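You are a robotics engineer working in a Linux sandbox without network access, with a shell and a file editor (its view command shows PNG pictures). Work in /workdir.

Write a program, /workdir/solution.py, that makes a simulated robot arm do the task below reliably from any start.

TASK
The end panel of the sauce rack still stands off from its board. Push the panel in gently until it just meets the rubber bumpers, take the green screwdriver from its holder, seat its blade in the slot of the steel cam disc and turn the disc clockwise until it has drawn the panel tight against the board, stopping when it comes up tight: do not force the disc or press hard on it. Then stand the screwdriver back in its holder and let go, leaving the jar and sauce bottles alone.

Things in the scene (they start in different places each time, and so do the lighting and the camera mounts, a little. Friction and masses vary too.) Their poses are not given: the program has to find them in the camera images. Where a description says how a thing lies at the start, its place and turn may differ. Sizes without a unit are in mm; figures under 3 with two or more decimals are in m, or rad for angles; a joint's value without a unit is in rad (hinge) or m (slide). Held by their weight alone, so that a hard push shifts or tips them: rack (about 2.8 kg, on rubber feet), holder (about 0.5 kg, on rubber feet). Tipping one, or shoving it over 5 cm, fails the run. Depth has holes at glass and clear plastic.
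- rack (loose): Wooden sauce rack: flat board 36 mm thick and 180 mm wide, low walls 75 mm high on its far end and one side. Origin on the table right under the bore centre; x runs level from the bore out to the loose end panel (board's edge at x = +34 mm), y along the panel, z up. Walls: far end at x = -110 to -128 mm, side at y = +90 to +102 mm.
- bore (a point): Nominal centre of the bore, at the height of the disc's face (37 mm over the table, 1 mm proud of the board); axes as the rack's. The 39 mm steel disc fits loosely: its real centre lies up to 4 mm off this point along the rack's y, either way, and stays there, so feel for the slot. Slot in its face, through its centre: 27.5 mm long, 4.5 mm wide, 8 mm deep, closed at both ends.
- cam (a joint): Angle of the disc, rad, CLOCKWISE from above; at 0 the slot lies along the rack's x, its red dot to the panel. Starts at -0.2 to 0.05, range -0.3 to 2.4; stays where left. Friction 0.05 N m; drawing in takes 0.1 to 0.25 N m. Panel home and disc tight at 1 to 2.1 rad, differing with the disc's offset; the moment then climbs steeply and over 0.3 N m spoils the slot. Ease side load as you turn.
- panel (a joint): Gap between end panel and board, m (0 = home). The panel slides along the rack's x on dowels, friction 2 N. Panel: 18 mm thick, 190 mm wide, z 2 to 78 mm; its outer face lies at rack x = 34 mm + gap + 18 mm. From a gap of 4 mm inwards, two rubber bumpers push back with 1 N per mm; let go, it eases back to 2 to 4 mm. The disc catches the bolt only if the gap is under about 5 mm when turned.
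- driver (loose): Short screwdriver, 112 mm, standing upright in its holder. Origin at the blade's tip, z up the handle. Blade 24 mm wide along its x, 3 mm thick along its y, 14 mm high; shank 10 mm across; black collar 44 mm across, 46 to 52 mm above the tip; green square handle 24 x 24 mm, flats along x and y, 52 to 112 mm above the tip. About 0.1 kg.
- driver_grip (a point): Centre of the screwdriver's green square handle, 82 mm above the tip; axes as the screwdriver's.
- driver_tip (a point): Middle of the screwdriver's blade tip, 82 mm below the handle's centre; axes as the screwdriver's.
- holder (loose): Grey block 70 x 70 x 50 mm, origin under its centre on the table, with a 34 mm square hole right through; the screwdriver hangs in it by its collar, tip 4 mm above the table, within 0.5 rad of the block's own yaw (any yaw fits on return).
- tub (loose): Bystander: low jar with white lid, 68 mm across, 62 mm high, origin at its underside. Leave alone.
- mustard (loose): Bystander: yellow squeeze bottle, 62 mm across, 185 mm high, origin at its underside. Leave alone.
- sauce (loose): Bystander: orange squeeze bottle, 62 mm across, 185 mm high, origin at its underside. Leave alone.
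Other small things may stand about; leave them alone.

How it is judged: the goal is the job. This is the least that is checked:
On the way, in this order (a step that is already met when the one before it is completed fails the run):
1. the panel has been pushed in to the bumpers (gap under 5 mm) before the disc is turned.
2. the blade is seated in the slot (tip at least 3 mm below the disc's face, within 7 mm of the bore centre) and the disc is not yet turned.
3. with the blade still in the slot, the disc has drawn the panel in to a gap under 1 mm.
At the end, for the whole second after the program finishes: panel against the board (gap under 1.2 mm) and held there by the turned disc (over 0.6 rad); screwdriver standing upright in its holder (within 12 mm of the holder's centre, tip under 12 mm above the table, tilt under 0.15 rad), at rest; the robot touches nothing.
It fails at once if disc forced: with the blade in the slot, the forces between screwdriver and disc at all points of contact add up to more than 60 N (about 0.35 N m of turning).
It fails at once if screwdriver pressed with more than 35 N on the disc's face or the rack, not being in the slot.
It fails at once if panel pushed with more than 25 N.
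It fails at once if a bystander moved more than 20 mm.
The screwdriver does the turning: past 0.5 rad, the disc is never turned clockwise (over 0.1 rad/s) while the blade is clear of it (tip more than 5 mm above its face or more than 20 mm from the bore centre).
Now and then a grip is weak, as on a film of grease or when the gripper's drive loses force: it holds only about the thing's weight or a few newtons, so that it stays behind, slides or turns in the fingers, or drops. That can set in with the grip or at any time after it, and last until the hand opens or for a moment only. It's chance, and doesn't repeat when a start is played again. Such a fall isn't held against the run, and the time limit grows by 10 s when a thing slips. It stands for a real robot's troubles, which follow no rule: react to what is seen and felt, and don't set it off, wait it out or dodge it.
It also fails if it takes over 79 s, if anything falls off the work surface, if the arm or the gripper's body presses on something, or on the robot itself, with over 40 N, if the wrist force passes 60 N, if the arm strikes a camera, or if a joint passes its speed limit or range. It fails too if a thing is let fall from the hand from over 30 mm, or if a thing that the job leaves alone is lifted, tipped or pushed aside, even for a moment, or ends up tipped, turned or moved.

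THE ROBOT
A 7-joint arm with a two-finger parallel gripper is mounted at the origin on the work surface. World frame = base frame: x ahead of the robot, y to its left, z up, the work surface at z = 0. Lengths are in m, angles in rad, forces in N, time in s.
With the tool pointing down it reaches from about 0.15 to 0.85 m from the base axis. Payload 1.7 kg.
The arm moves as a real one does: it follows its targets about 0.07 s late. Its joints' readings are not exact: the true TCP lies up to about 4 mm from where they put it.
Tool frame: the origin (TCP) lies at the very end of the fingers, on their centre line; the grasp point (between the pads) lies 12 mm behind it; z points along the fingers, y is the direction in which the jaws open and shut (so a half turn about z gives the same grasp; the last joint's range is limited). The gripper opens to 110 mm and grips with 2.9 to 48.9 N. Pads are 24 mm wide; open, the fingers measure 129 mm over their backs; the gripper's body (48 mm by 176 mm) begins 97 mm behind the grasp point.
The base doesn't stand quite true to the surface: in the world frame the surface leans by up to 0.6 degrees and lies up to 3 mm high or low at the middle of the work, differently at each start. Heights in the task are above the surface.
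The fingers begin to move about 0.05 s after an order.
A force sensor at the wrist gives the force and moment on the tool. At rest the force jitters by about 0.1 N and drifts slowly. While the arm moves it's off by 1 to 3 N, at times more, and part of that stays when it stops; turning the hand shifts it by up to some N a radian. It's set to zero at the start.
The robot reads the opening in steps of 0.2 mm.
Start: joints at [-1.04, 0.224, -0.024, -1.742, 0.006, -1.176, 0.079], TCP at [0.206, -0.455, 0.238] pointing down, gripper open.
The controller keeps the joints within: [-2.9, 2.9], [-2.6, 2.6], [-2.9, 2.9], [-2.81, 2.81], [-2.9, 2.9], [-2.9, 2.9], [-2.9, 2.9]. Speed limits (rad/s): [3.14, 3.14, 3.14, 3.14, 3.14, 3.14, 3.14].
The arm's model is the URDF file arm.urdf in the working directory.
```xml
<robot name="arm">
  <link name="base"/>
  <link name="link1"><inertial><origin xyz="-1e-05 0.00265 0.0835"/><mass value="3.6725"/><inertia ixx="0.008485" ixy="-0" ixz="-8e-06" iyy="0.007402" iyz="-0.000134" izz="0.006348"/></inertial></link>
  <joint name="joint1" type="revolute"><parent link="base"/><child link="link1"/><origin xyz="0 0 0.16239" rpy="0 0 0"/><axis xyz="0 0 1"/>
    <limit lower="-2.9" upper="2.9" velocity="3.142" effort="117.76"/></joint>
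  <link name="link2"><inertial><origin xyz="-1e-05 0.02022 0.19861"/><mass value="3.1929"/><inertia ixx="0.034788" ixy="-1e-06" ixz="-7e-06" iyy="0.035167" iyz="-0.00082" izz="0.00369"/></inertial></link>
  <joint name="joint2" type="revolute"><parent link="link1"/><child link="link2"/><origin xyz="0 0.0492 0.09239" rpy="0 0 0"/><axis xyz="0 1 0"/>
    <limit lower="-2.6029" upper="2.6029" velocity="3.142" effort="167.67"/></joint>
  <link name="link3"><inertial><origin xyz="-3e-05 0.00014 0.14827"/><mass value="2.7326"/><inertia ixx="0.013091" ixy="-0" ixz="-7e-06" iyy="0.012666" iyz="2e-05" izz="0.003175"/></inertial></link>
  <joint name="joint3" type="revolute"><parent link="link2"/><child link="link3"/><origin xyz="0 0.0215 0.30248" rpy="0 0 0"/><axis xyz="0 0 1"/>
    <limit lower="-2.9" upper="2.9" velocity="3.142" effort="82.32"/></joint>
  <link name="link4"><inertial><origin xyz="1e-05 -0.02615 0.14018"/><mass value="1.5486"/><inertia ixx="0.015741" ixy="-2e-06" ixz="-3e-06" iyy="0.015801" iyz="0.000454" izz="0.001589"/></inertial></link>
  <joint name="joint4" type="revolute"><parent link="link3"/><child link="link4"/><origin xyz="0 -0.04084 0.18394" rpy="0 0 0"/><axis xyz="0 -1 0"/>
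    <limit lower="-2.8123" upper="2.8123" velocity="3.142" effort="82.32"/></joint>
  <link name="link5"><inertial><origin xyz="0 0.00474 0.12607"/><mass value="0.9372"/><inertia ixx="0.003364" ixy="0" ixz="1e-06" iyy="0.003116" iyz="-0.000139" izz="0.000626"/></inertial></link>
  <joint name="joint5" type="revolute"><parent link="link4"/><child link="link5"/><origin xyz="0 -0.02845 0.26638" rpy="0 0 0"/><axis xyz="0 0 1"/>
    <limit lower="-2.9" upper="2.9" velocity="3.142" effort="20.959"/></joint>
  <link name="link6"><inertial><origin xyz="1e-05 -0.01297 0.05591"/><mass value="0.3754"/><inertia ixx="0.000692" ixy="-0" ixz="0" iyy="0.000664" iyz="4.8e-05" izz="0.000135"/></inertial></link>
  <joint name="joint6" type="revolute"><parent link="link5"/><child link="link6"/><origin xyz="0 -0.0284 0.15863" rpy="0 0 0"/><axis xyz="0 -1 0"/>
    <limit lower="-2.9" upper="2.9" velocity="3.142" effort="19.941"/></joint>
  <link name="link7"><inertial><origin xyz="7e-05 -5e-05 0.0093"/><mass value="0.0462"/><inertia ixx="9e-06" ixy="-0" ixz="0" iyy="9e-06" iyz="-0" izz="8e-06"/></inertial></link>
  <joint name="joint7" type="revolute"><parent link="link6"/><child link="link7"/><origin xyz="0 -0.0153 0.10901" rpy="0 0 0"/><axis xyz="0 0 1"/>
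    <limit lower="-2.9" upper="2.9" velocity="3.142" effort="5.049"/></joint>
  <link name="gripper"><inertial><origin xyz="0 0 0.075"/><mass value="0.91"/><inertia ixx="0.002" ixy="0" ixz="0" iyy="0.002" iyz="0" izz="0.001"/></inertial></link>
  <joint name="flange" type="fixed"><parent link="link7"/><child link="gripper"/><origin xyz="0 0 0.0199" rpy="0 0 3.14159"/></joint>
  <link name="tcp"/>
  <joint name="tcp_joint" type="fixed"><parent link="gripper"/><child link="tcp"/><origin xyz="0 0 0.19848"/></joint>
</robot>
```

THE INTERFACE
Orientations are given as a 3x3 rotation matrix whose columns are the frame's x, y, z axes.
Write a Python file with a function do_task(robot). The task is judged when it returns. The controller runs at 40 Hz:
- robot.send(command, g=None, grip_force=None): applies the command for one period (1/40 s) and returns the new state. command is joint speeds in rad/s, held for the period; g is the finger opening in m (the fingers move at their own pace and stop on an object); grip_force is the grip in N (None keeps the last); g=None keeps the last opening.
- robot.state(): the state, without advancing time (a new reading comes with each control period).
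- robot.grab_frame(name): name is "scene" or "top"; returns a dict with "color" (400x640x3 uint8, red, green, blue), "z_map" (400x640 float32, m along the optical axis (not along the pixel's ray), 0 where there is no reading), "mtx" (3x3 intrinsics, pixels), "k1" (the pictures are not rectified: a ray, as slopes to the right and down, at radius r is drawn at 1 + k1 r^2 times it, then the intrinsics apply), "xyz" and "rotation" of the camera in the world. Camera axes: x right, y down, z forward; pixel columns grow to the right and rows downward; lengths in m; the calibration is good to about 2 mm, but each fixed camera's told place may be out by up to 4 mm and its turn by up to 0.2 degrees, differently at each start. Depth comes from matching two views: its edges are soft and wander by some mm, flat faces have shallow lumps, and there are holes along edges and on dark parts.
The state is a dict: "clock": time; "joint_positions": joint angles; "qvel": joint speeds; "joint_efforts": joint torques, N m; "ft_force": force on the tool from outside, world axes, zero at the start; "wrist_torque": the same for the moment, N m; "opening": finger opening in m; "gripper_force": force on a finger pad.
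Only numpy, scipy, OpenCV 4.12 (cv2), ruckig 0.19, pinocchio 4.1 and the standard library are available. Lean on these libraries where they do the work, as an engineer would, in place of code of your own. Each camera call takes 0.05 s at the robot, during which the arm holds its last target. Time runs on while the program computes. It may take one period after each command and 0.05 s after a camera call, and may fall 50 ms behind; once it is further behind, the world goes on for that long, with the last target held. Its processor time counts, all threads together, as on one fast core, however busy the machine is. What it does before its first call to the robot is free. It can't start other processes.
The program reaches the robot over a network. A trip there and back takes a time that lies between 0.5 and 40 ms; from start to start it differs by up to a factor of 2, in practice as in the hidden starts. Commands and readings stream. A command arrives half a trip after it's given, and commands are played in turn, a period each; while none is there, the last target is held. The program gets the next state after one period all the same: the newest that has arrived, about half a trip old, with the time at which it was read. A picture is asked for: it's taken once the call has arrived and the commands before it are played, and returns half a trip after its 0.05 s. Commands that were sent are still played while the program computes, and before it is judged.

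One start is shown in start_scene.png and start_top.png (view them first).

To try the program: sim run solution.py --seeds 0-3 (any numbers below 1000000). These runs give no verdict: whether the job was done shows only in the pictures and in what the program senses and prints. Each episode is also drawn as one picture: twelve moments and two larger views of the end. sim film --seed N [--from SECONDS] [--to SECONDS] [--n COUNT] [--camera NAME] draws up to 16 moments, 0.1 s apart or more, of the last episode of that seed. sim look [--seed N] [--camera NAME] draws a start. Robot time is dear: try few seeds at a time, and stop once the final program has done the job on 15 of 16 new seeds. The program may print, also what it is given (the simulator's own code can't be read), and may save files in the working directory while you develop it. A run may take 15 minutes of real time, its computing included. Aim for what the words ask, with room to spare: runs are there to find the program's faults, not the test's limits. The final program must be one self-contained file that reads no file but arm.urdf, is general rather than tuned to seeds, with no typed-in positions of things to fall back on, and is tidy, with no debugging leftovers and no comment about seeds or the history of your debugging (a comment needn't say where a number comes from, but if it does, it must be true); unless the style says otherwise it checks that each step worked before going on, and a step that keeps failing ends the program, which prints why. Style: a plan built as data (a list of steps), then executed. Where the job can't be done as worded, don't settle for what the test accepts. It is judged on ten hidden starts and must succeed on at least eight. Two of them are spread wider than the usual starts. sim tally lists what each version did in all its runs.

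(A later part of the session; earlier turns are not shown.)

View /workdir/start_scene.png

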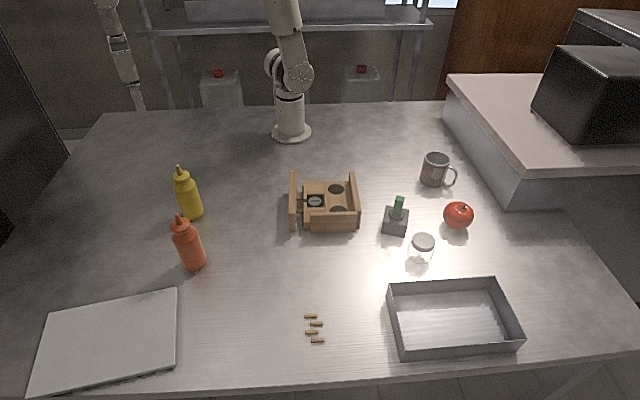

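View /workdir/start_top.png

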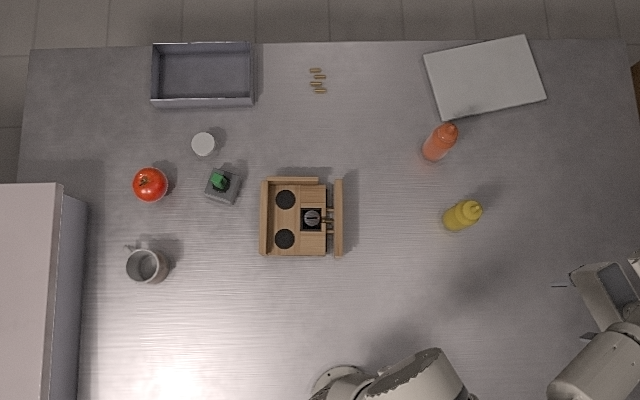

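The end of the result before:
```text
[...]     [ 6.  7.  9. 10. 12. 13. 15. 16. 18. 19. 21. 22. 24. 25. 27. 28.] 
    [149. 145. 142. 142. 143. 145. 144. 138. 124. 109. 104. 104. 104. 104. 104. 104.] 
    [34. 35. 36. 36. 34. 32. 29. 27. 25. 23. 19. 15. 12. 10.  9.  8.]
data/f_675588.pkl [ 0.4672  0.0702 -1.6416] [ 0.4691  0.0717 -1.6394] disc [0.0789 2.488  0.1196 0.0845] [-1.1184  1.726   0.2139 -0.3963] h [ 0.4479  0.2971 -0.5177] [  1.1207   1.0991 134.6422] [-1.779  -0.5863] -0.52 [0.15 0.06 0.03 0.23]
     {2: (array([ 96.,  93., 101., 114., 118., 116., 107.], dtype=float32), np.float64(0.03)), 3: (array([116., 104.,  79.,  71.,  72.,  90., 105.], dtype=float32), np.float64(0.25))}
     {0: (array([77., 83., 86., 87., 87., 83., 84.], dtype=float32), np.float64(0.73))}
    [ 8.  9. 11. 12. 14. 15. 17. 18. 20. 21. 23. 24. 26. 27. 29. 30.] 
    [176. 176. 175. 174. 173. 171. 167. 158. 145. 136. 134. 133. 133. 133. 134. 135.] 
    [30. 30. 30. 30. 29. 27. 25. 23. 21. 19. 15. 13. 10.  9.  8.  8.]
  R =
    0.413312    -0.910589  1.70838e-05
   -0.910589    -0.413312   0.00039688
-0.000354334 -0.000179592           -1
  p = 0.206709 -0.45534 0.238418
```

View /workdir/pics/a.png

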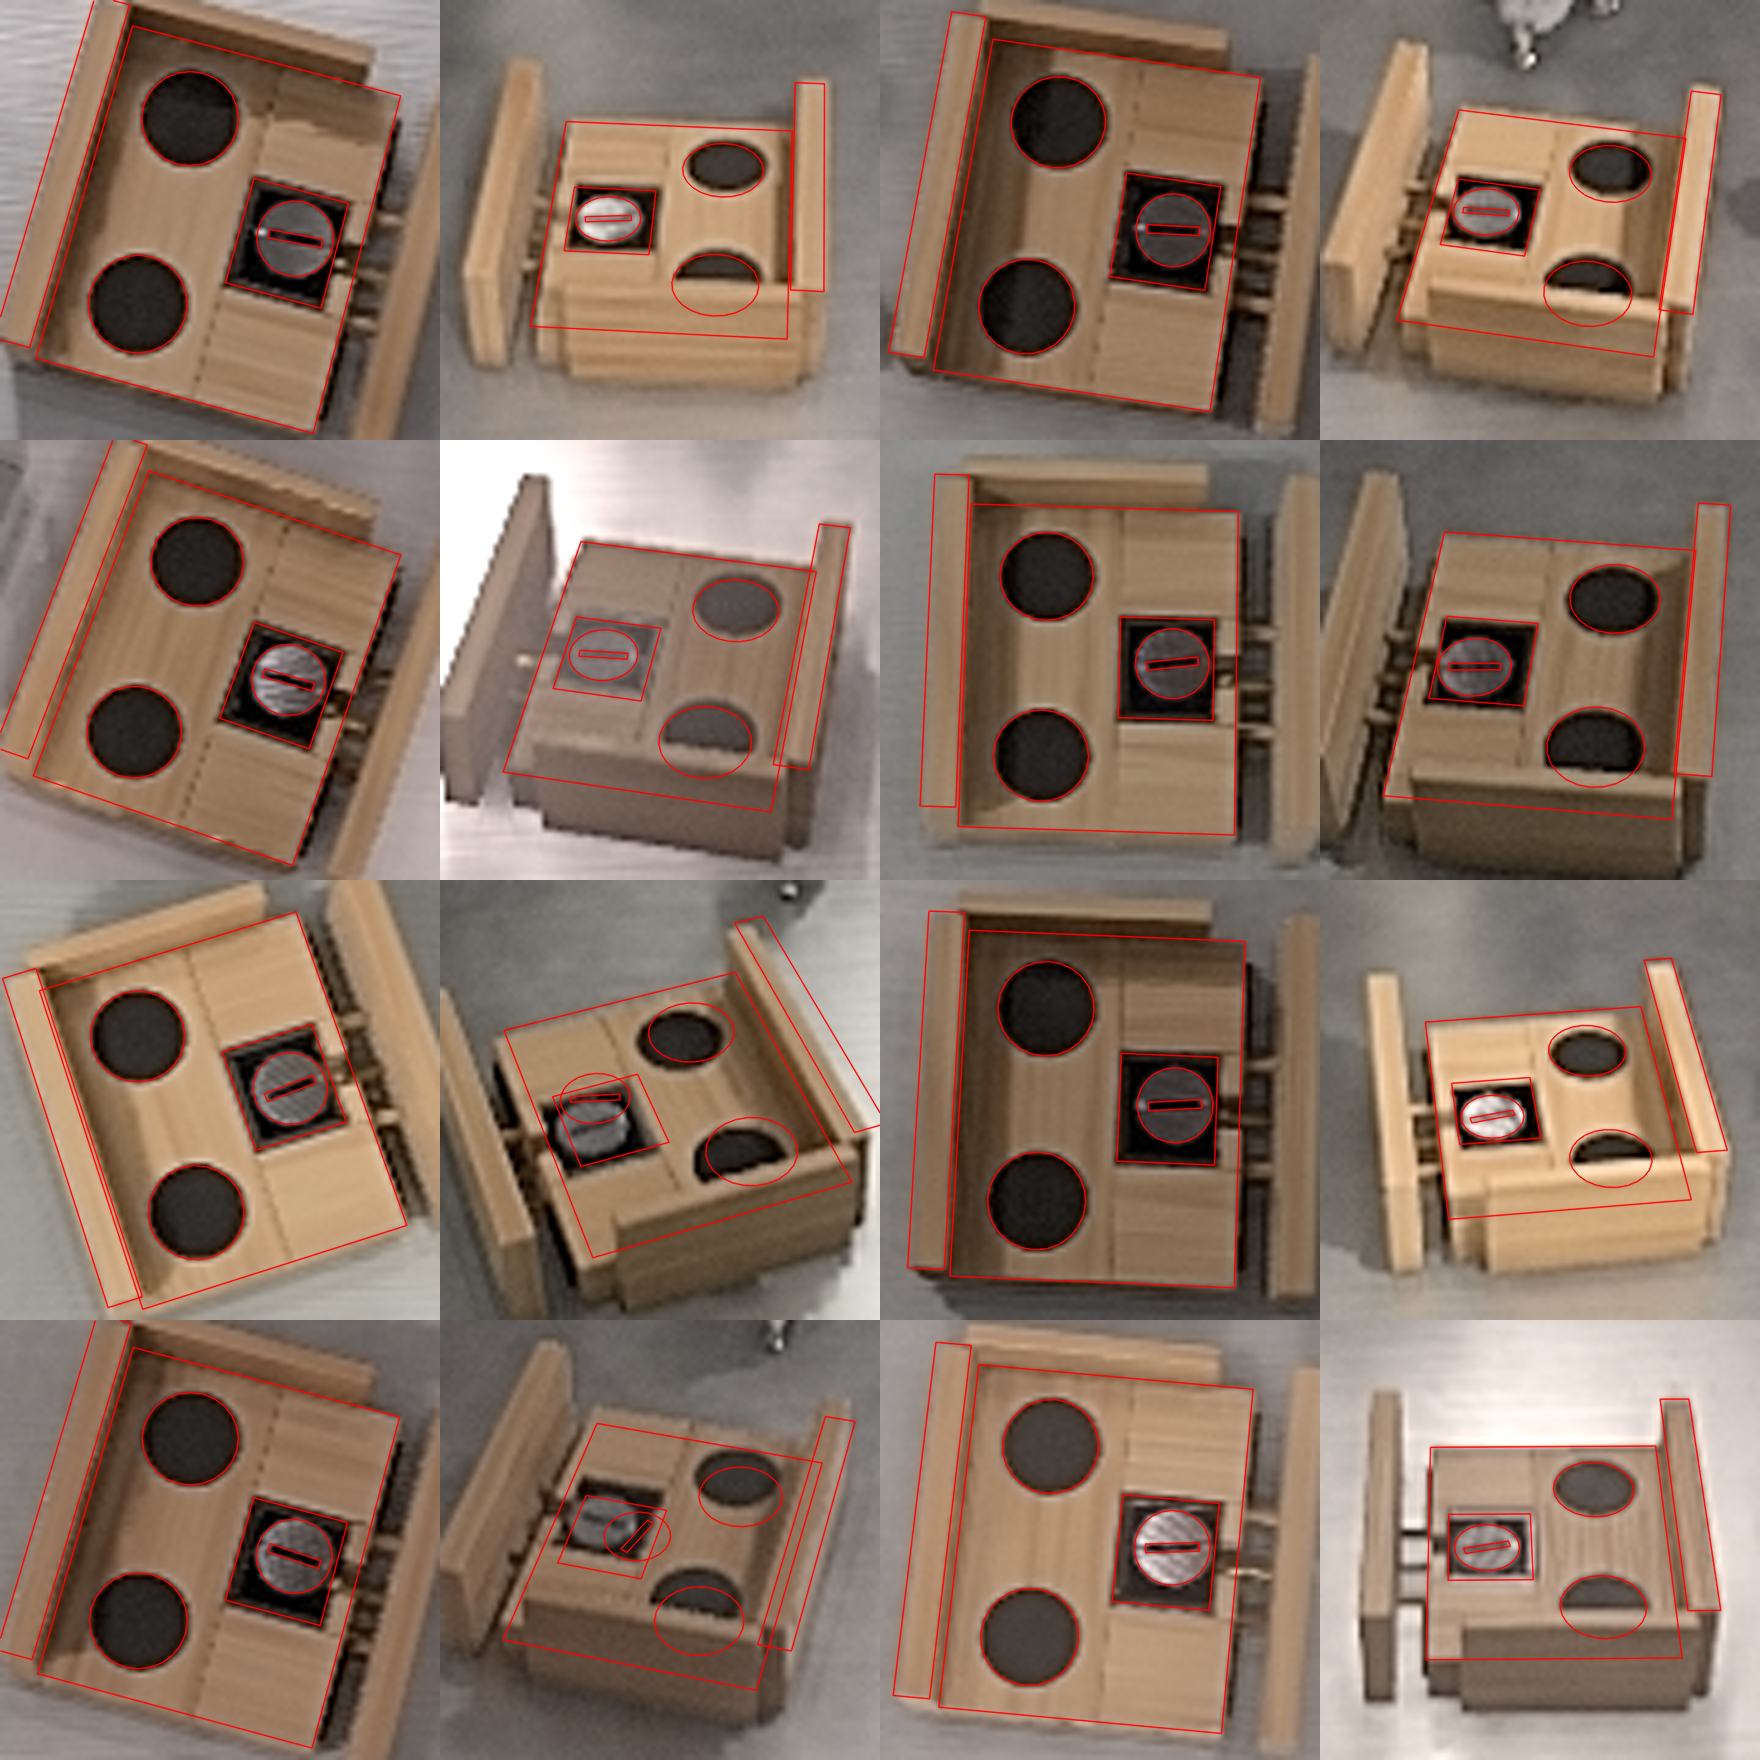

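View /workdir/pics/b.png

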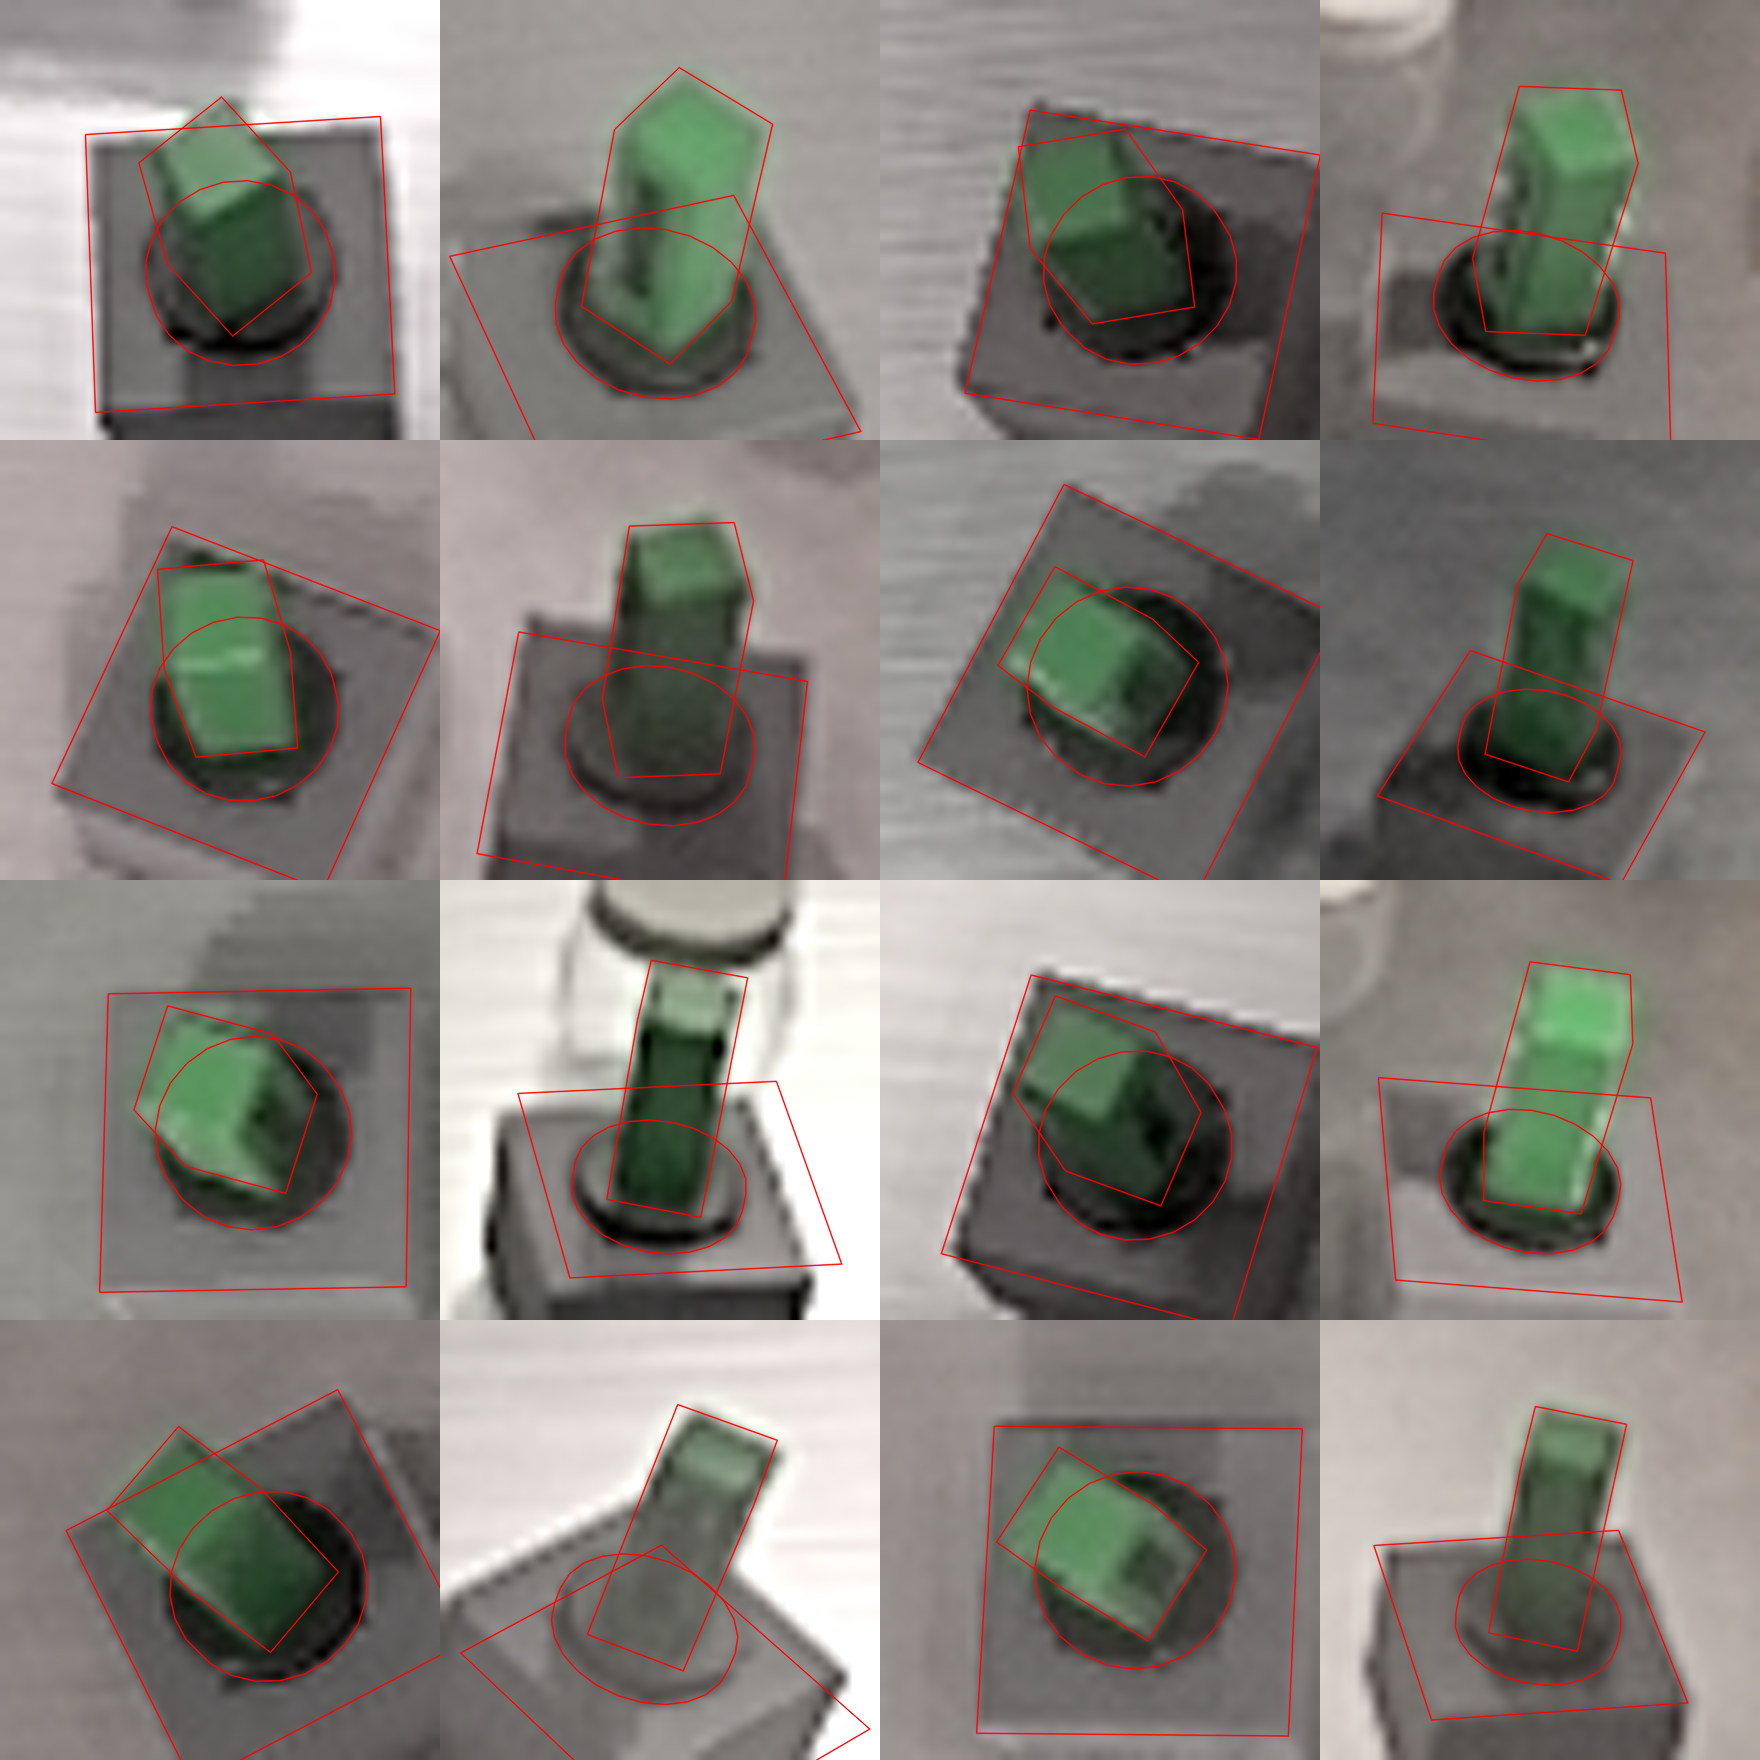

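```bash
cd /workdir; cat > p_arm.py <<'E'
# ---------------------------------------------------------------- arm

class Arm:
    """Cartesian motion of the TCP on top of the joint speed interface."""

    JOINT_SPEED = 2.4
    JOINT_MARGIN = 0.06

    def __init__(self, robot):
        self.model = pin.buildModelFromUrdf("arm.urdf")
        self.data = self.model.createData()
        self.frame = self.model.getFrameId("tcp")
        self.robot = robot
        self.state = robot.state()
        self.q = np.array(self.state["joint_positions"], float)
        self.goal = self.forward(self.q)
        self.opening, self.grip_force = None, None
        self.wrenches = []
        self.zero = np.zeros(6)

    def forward(self, q):
        pin.framesForwardKinematics(self.model, self.data, q)
        return self.data.oMf[self.frame].copy()

    @property
    def tcp(self):
        return self.forward(np.asarray(self.state["joint_positions"], float))

    def inverse(self, target, q, rounds=2):
        """Joints near q for a TCP pose; the spare freedom keeps the elbow upright."""
        q = q.copy()
        for i in range(rounds):
            now = self.forward(q)
            error = np.r_[target.translation - now.translation, pin.log3(target.rotation @ now.rotation.T)]
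            jacobian = pin.computeFrameJacobian(self.model, self.data, q, self.frame, pin.LOCAL_WORLD_ALIGNED)
            solver = jacobian.T @ np.linalg.inv(jacobian @ jacobian.T + 1e-6 * np.eye(6))
            q += solver @ error
        return q

    def step(self, target):
        """One control period towards a TCP pose."""
        q = self.inverse(target, self.q)
        if (abs(q) > self.model.upperPositionLimit - self.JOINT_MARGIN).any():
            raise StepFailed("a joint would leave its range")
        speed = (q - self.q) / DT
        speed /= max(1.0, abs(speed).max() / self.JOINT_SPEED)
        self.q += speed * DT
        self.goal = target.copy()
        self.state = self.robot.send(speed, g=self.opening, grip_force=self.grip_force)
        self.wrenches.append(np.r_[self.state["ft_force"], self.state["wrist_torque"]])

    def wait(self, seconds):
        for _ in range(round(seconds / DT)):
            self.step(self.goal)

    def twist_to(self, target):
        """Split the way to a pose into a tilt and a turn about the fingers that the last joint can make."""
        start = self.goal
        tilt = pin.log3(pin.Quaternion.FromTwoVectors(start.rotation[:, 2], target.rotation[:, 2]).matrix())
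        twist = pin.log3((rotation(tilt) @ start.rotation).T @ target.rotation)[2]
        swing = wrap(heading(target.translation) - heading(start.translation))
        return tilt, wrap(self.q[6] + swing + twist) - self.q[6] - swing

    def path(self, target, speed):
        """Poses, one a period, along a smooth straight line to the target."""
        start = self.goal
        shift = target.translation - start.translation
        tilt, twist = self.twist_to(target)
        seconds = max(np.linalg.norm(shift) / speed, np.linalg.norm(tilt) / 1.0, abs(twist) / 1.6, 0.05)
        effort = max(np.linalg.norm(shift) / 1.2, np.linalg.norm(tilt) / 4, abs(twist) / 6, 0.01)
        request, trajectory = InputParameter(1), Trajectory(1)
        request.current_position, request.target_position = [0.0], [1.0]
        request.max_velocity, request.max_acceleration, request.max_jerk = [1 / seconds], [1 / effort], [8 / effort]
        Ruckig(1).calculate(request, trajectory)
        for t in np.arange(DT, trajectory.duration + DT, DT):
            s = trajectory.at_time(min(t, trajectory.duration))[0][0]
            yield pin.SE3(rotation(s * tilt) @ start.rotation @ rotation(s * twist * Z), start.translation + s * shift)

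    def move(self, target, speed=0.45):
        for waypoint in self.path(target, speed):
            self.step(waypoint)

    def wrench(self, samples=2):
        return np.mean(self.wrenches[-samples:], axis=0) - self.zero

    def tare(self, settle=0.2):
        self.wait(settle + 0.2)
        self.zero = np.mean(self.wrenches[-8:], axis=0)

    def look(self, camera, frames=2):
        return View([self.robot.grab_frame(camera) for _ in range(frames)])


def hand_down(position, yaw):
    """TCP pose with the fingers down and the tool's x along the heading yaw."""
    return pin.SE3(rotation(yaw * Z) @ np.diag([1.0, -1.0, -1.0]), np.asarray(position, float))


def shifted(frame, offset):
    return pin.SE3(frame.rotation, frame.translation + offset)


E
cat > p_log.py <<'E'

import pickle as _pk, traceback as _tb
_inner = do_task
class _R:
    def __init__(s, r): s.r=r; s.log=[]; s.fr=[]; s.marks=[]
    def state(s): return s.r.state()
    def send(s, c, g=None, grip_force=None):
        st=s.r.send(c,g=g,grip_force=grip_force); s.log.append((np.array(c),g,st)); return st
    def grab_frame(s,n):
        f=s.r.grab_frame(n); s.fr.append((len(s.log),n,f)); return f
def mark(*a):
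    _r.marks.append((len(_r.log),a)); print('%5.1f'%(_r.log[-1][2]['clock'] if _r.log else 0),*a)
def do_task(robot):
    global _r
    np.set_printoptions(precision=4,suppress=True,linewidth=200)
    _r=_R(robot)
    try: _inner(_r)
    except Exception: print(_tb.format_exc())
    name='data/r_%d.pkl'%int(abs(_r.fr[0][2]['xyz'][0]*1e7)%1e6)
    _pk.dump((_r.log,_r.fr,_r.marks),open(name,'wb')); print(name)
E
cat > e1.py <<'E'
def do_task(robot):
    arm=Arm(robot);top=arm.look('top',3);sc=arm.look('scene',3)
    P,C=top.cloud();pl=table_plane(P);P[:,2]-=P[:,:2]@pl[:2]+pl[2]
    r=fit_rack(top,rough_rack(P,C));rack=pose([*r[:2],0],r[2]);d=fit_disc(top,rack)
    gr=P[(greenness(C)>.15)&(P[:,2]>.05)&(P[:,2]<.13)];c=np.median(gr,0)
    H=fit_holder(P,c[:2]);h=fit_standing_driver(top,H.translation[:2],H)
    xs,cc=fit_gap(top,rack,P);gap=xs[np.argmax(np.linalg.norm(np.gradient(cc,axis=0),axis=1))]
    mark('rack',r,d,h,gap)
    arm.opening=0.0;arm.grip_force=20
    ax=rack.rotation[:,0];p=place(rack,[.052+gap+.012+.014,0,0])
    arm.move(hand_down(p+.245*Z,r[2]));arm.move(hand_down(p+.04*Z,r[2]));arm.tare(.5);mark('push')
    for i in range(220):
        arm.step(shifted(arm.goal,-ax*.008*DT))
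        if arm.wrench()[:3]@ax>6:break
    mark('stop');arm.wait(.7);arm.look('scene');mark('back')
    arm.move(shifted(arm.goal,.015*ax),.05);arm.wait(.5);arm.move(shifted(arm.goal,.13*Z))
    arm.opening=.06
    yaw=h[2]-np.pi/2
    arm.move(hand_down([*h[:2],.17],yaw));arm.wait(.2);arm.look('top');arm.look('scene');arm.move(hand_down([*h[:2],.068],yaw),.2);arm.tare();mark('close')
    arm.opening=0;arm.grip_force=45;arm.wait(1.0);G=arm.goal;mark('lift',arm.state['opening'],arm.wrench())
    arm.move(shifted(G,.11*Z),.1);arm.wait(.5);arm.look('top');arm.look('scene');mark('up',arm.wrench())
    sy=r[2]+d[2];D=place(rack,[d[0],d[1],0])
    arm.move(hand_down(D+.178*Z,sy));arm.wait(.3);arm.look('top');arm.look('scene')
    arm.move(hand_down(D+.117*Z,sy),.2);arm.tare(.5);arm.look('top');arm.look('scene');mark('air turn')
    G0=arm.goal
    for i in range(160): arm.step(arm.goal*pose([0,0,0],.5*DT))
    arm.wait(.5);mark('turned');arm.move(G0);arm.wait(.5)
    arm.move(shifted(G0,.008*rack.rotation[:,1]));arm.tare();mark('down')
    for i in range(200):
        arm.step(shifted(arm.goal,-Z*.005*DT))
        if arm.wrench()[2]>5:break
    mark('touch',arm.wrench());arm.wait(.7);arm.look('scene');mark('slide',arm.wrench())
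    for i in range(160):
        w=arm.wrench()
        arm.step(shifted(arm.goal,(-.004*rack.rotation[:,1]+Z*np.clip((w[2]-4)*.0004,-.004,.004))*DT))
        if w[:3]@rack.rotation[:,1]>7:break
    mark('end',arm.wrench());arm.wait(.5);arm.look('scene')
    arm.move(hand_down(D+.178*Z,sy),.1);arm.move(shifted(G,.11*Z));arm.move(shifted(G,.002*Z),.1);arm.opening=.06;arm.wait(.6);arm.move(shifted(G,.11*Z))
E
cat p_head.py p_vis.py p_arm.py e1.py p_log.py > dev.py; sim run dev.py --seeds 1-2; ls . pics
```

```text
seed 1: ran (23.27 s, 0.3 s of it while the program computed)
  peaks (forces smoothed over 0.04 s; joint_speed as a share of its limit): {'wrist_N': 7.67, 'joint_speed': 0.6}
  printed:
      0.0 rack [ 0.5403 -0.0237 -1.2999] [-0.0003 -0.002   0.0617 -0.0004] [ 0.4902  0.2649 -0.3057] 0.02144520896411091
      3.9 push
      7.0 stop
      7.8 back
     12.6 close
     13.6 lift 0.023807 [ 0.437   0.065   0.0608  0.0077 -0.0792  0.004 ]
     15.4 up [ 0.145  -0.1362 -1.1265 -0.0056  0.0016 -0.0015]
     18.6 air turn
    Traceback (most recent call last):
      File "/workdir/dev.py", line 445, in do_task
        try: _inner(_r)
             ~~~~~~^^^^
      File "/workdir/dev.py", line 416, in do_task
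        for i in range(160): arm.step(arm.goal*pose([0,0,0],.5*DT))
                             ~~~~~~~~^^^^^^^^^^^^^^^^^^^^^^^^^^^^^^
      File "/workdir/dev.py", line 332, in step
        raise StepFailed("a joint would leave its range")
    program.StepFailed: a joint would leave its range
    
    data/r_320439.pkl
seed 2: ran (22.96 s, 0.35 s of it while the program computed)
  peaks (forces smoothed over 0.04 s; joint_speed as a share of its limit): {'wrist_N': 8.93, 'joint_speed': 0.55}
  printed:
      0.0 rack [ 0.4921  0.0695 -1.8145] [ 0.001   0.0011  0.099  -0.    ] [0.6008 0.3114 0.075 ] 0.024504628427437433
      4.0 push
      8.4 stop
      9.1 back
     13.9 close
     14.9 lift 0.023807 [-0.3173  0.0366 -0.0903 -0.0312  0.0508 -0.0162]
     16.8 up [-0.1648 -0.3728 -0.9608  0.0067 -0.0042  0.0004]
     19.9 air turn
    Traceback (most recent call last):
      File "/workdir/dev.py", line 445, in do_task
        try: _inner(_r)
             ~~~~~~^^^^
      File "/workdir/dev.py", line 416, in do_task
        for i in range(160): arm.step(arm.goal*pose([0,0,0],.5*DT))
                             ~~~~~~~~^^^^^^^^^^^^^^^^^^^^^^^^^^^^^^
      File "/workdir/dev.py", line 332, in step
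        raise StepFailed("a joint would leave its range")
    program.StepFailed: a joint would leave its range
    
    data/r_295248.pkl
seed 1 drawn, picture: /workdir/pics/film_10_1.png
seed 2 drawn, picture: /workdir/pics/film_10_2.png
2 run
.:
arm.urdf
cap.py
data
dev.py
e1.py
p_arm.py
p_head.py
p_log.py
p_vis.py
pics
start_scene.png
start_top.png
t1.py
u.py
v.py

pics:
a.png
all_scene.png
all_top.png
b.png
film_10_1.png
film_10_2.png
```

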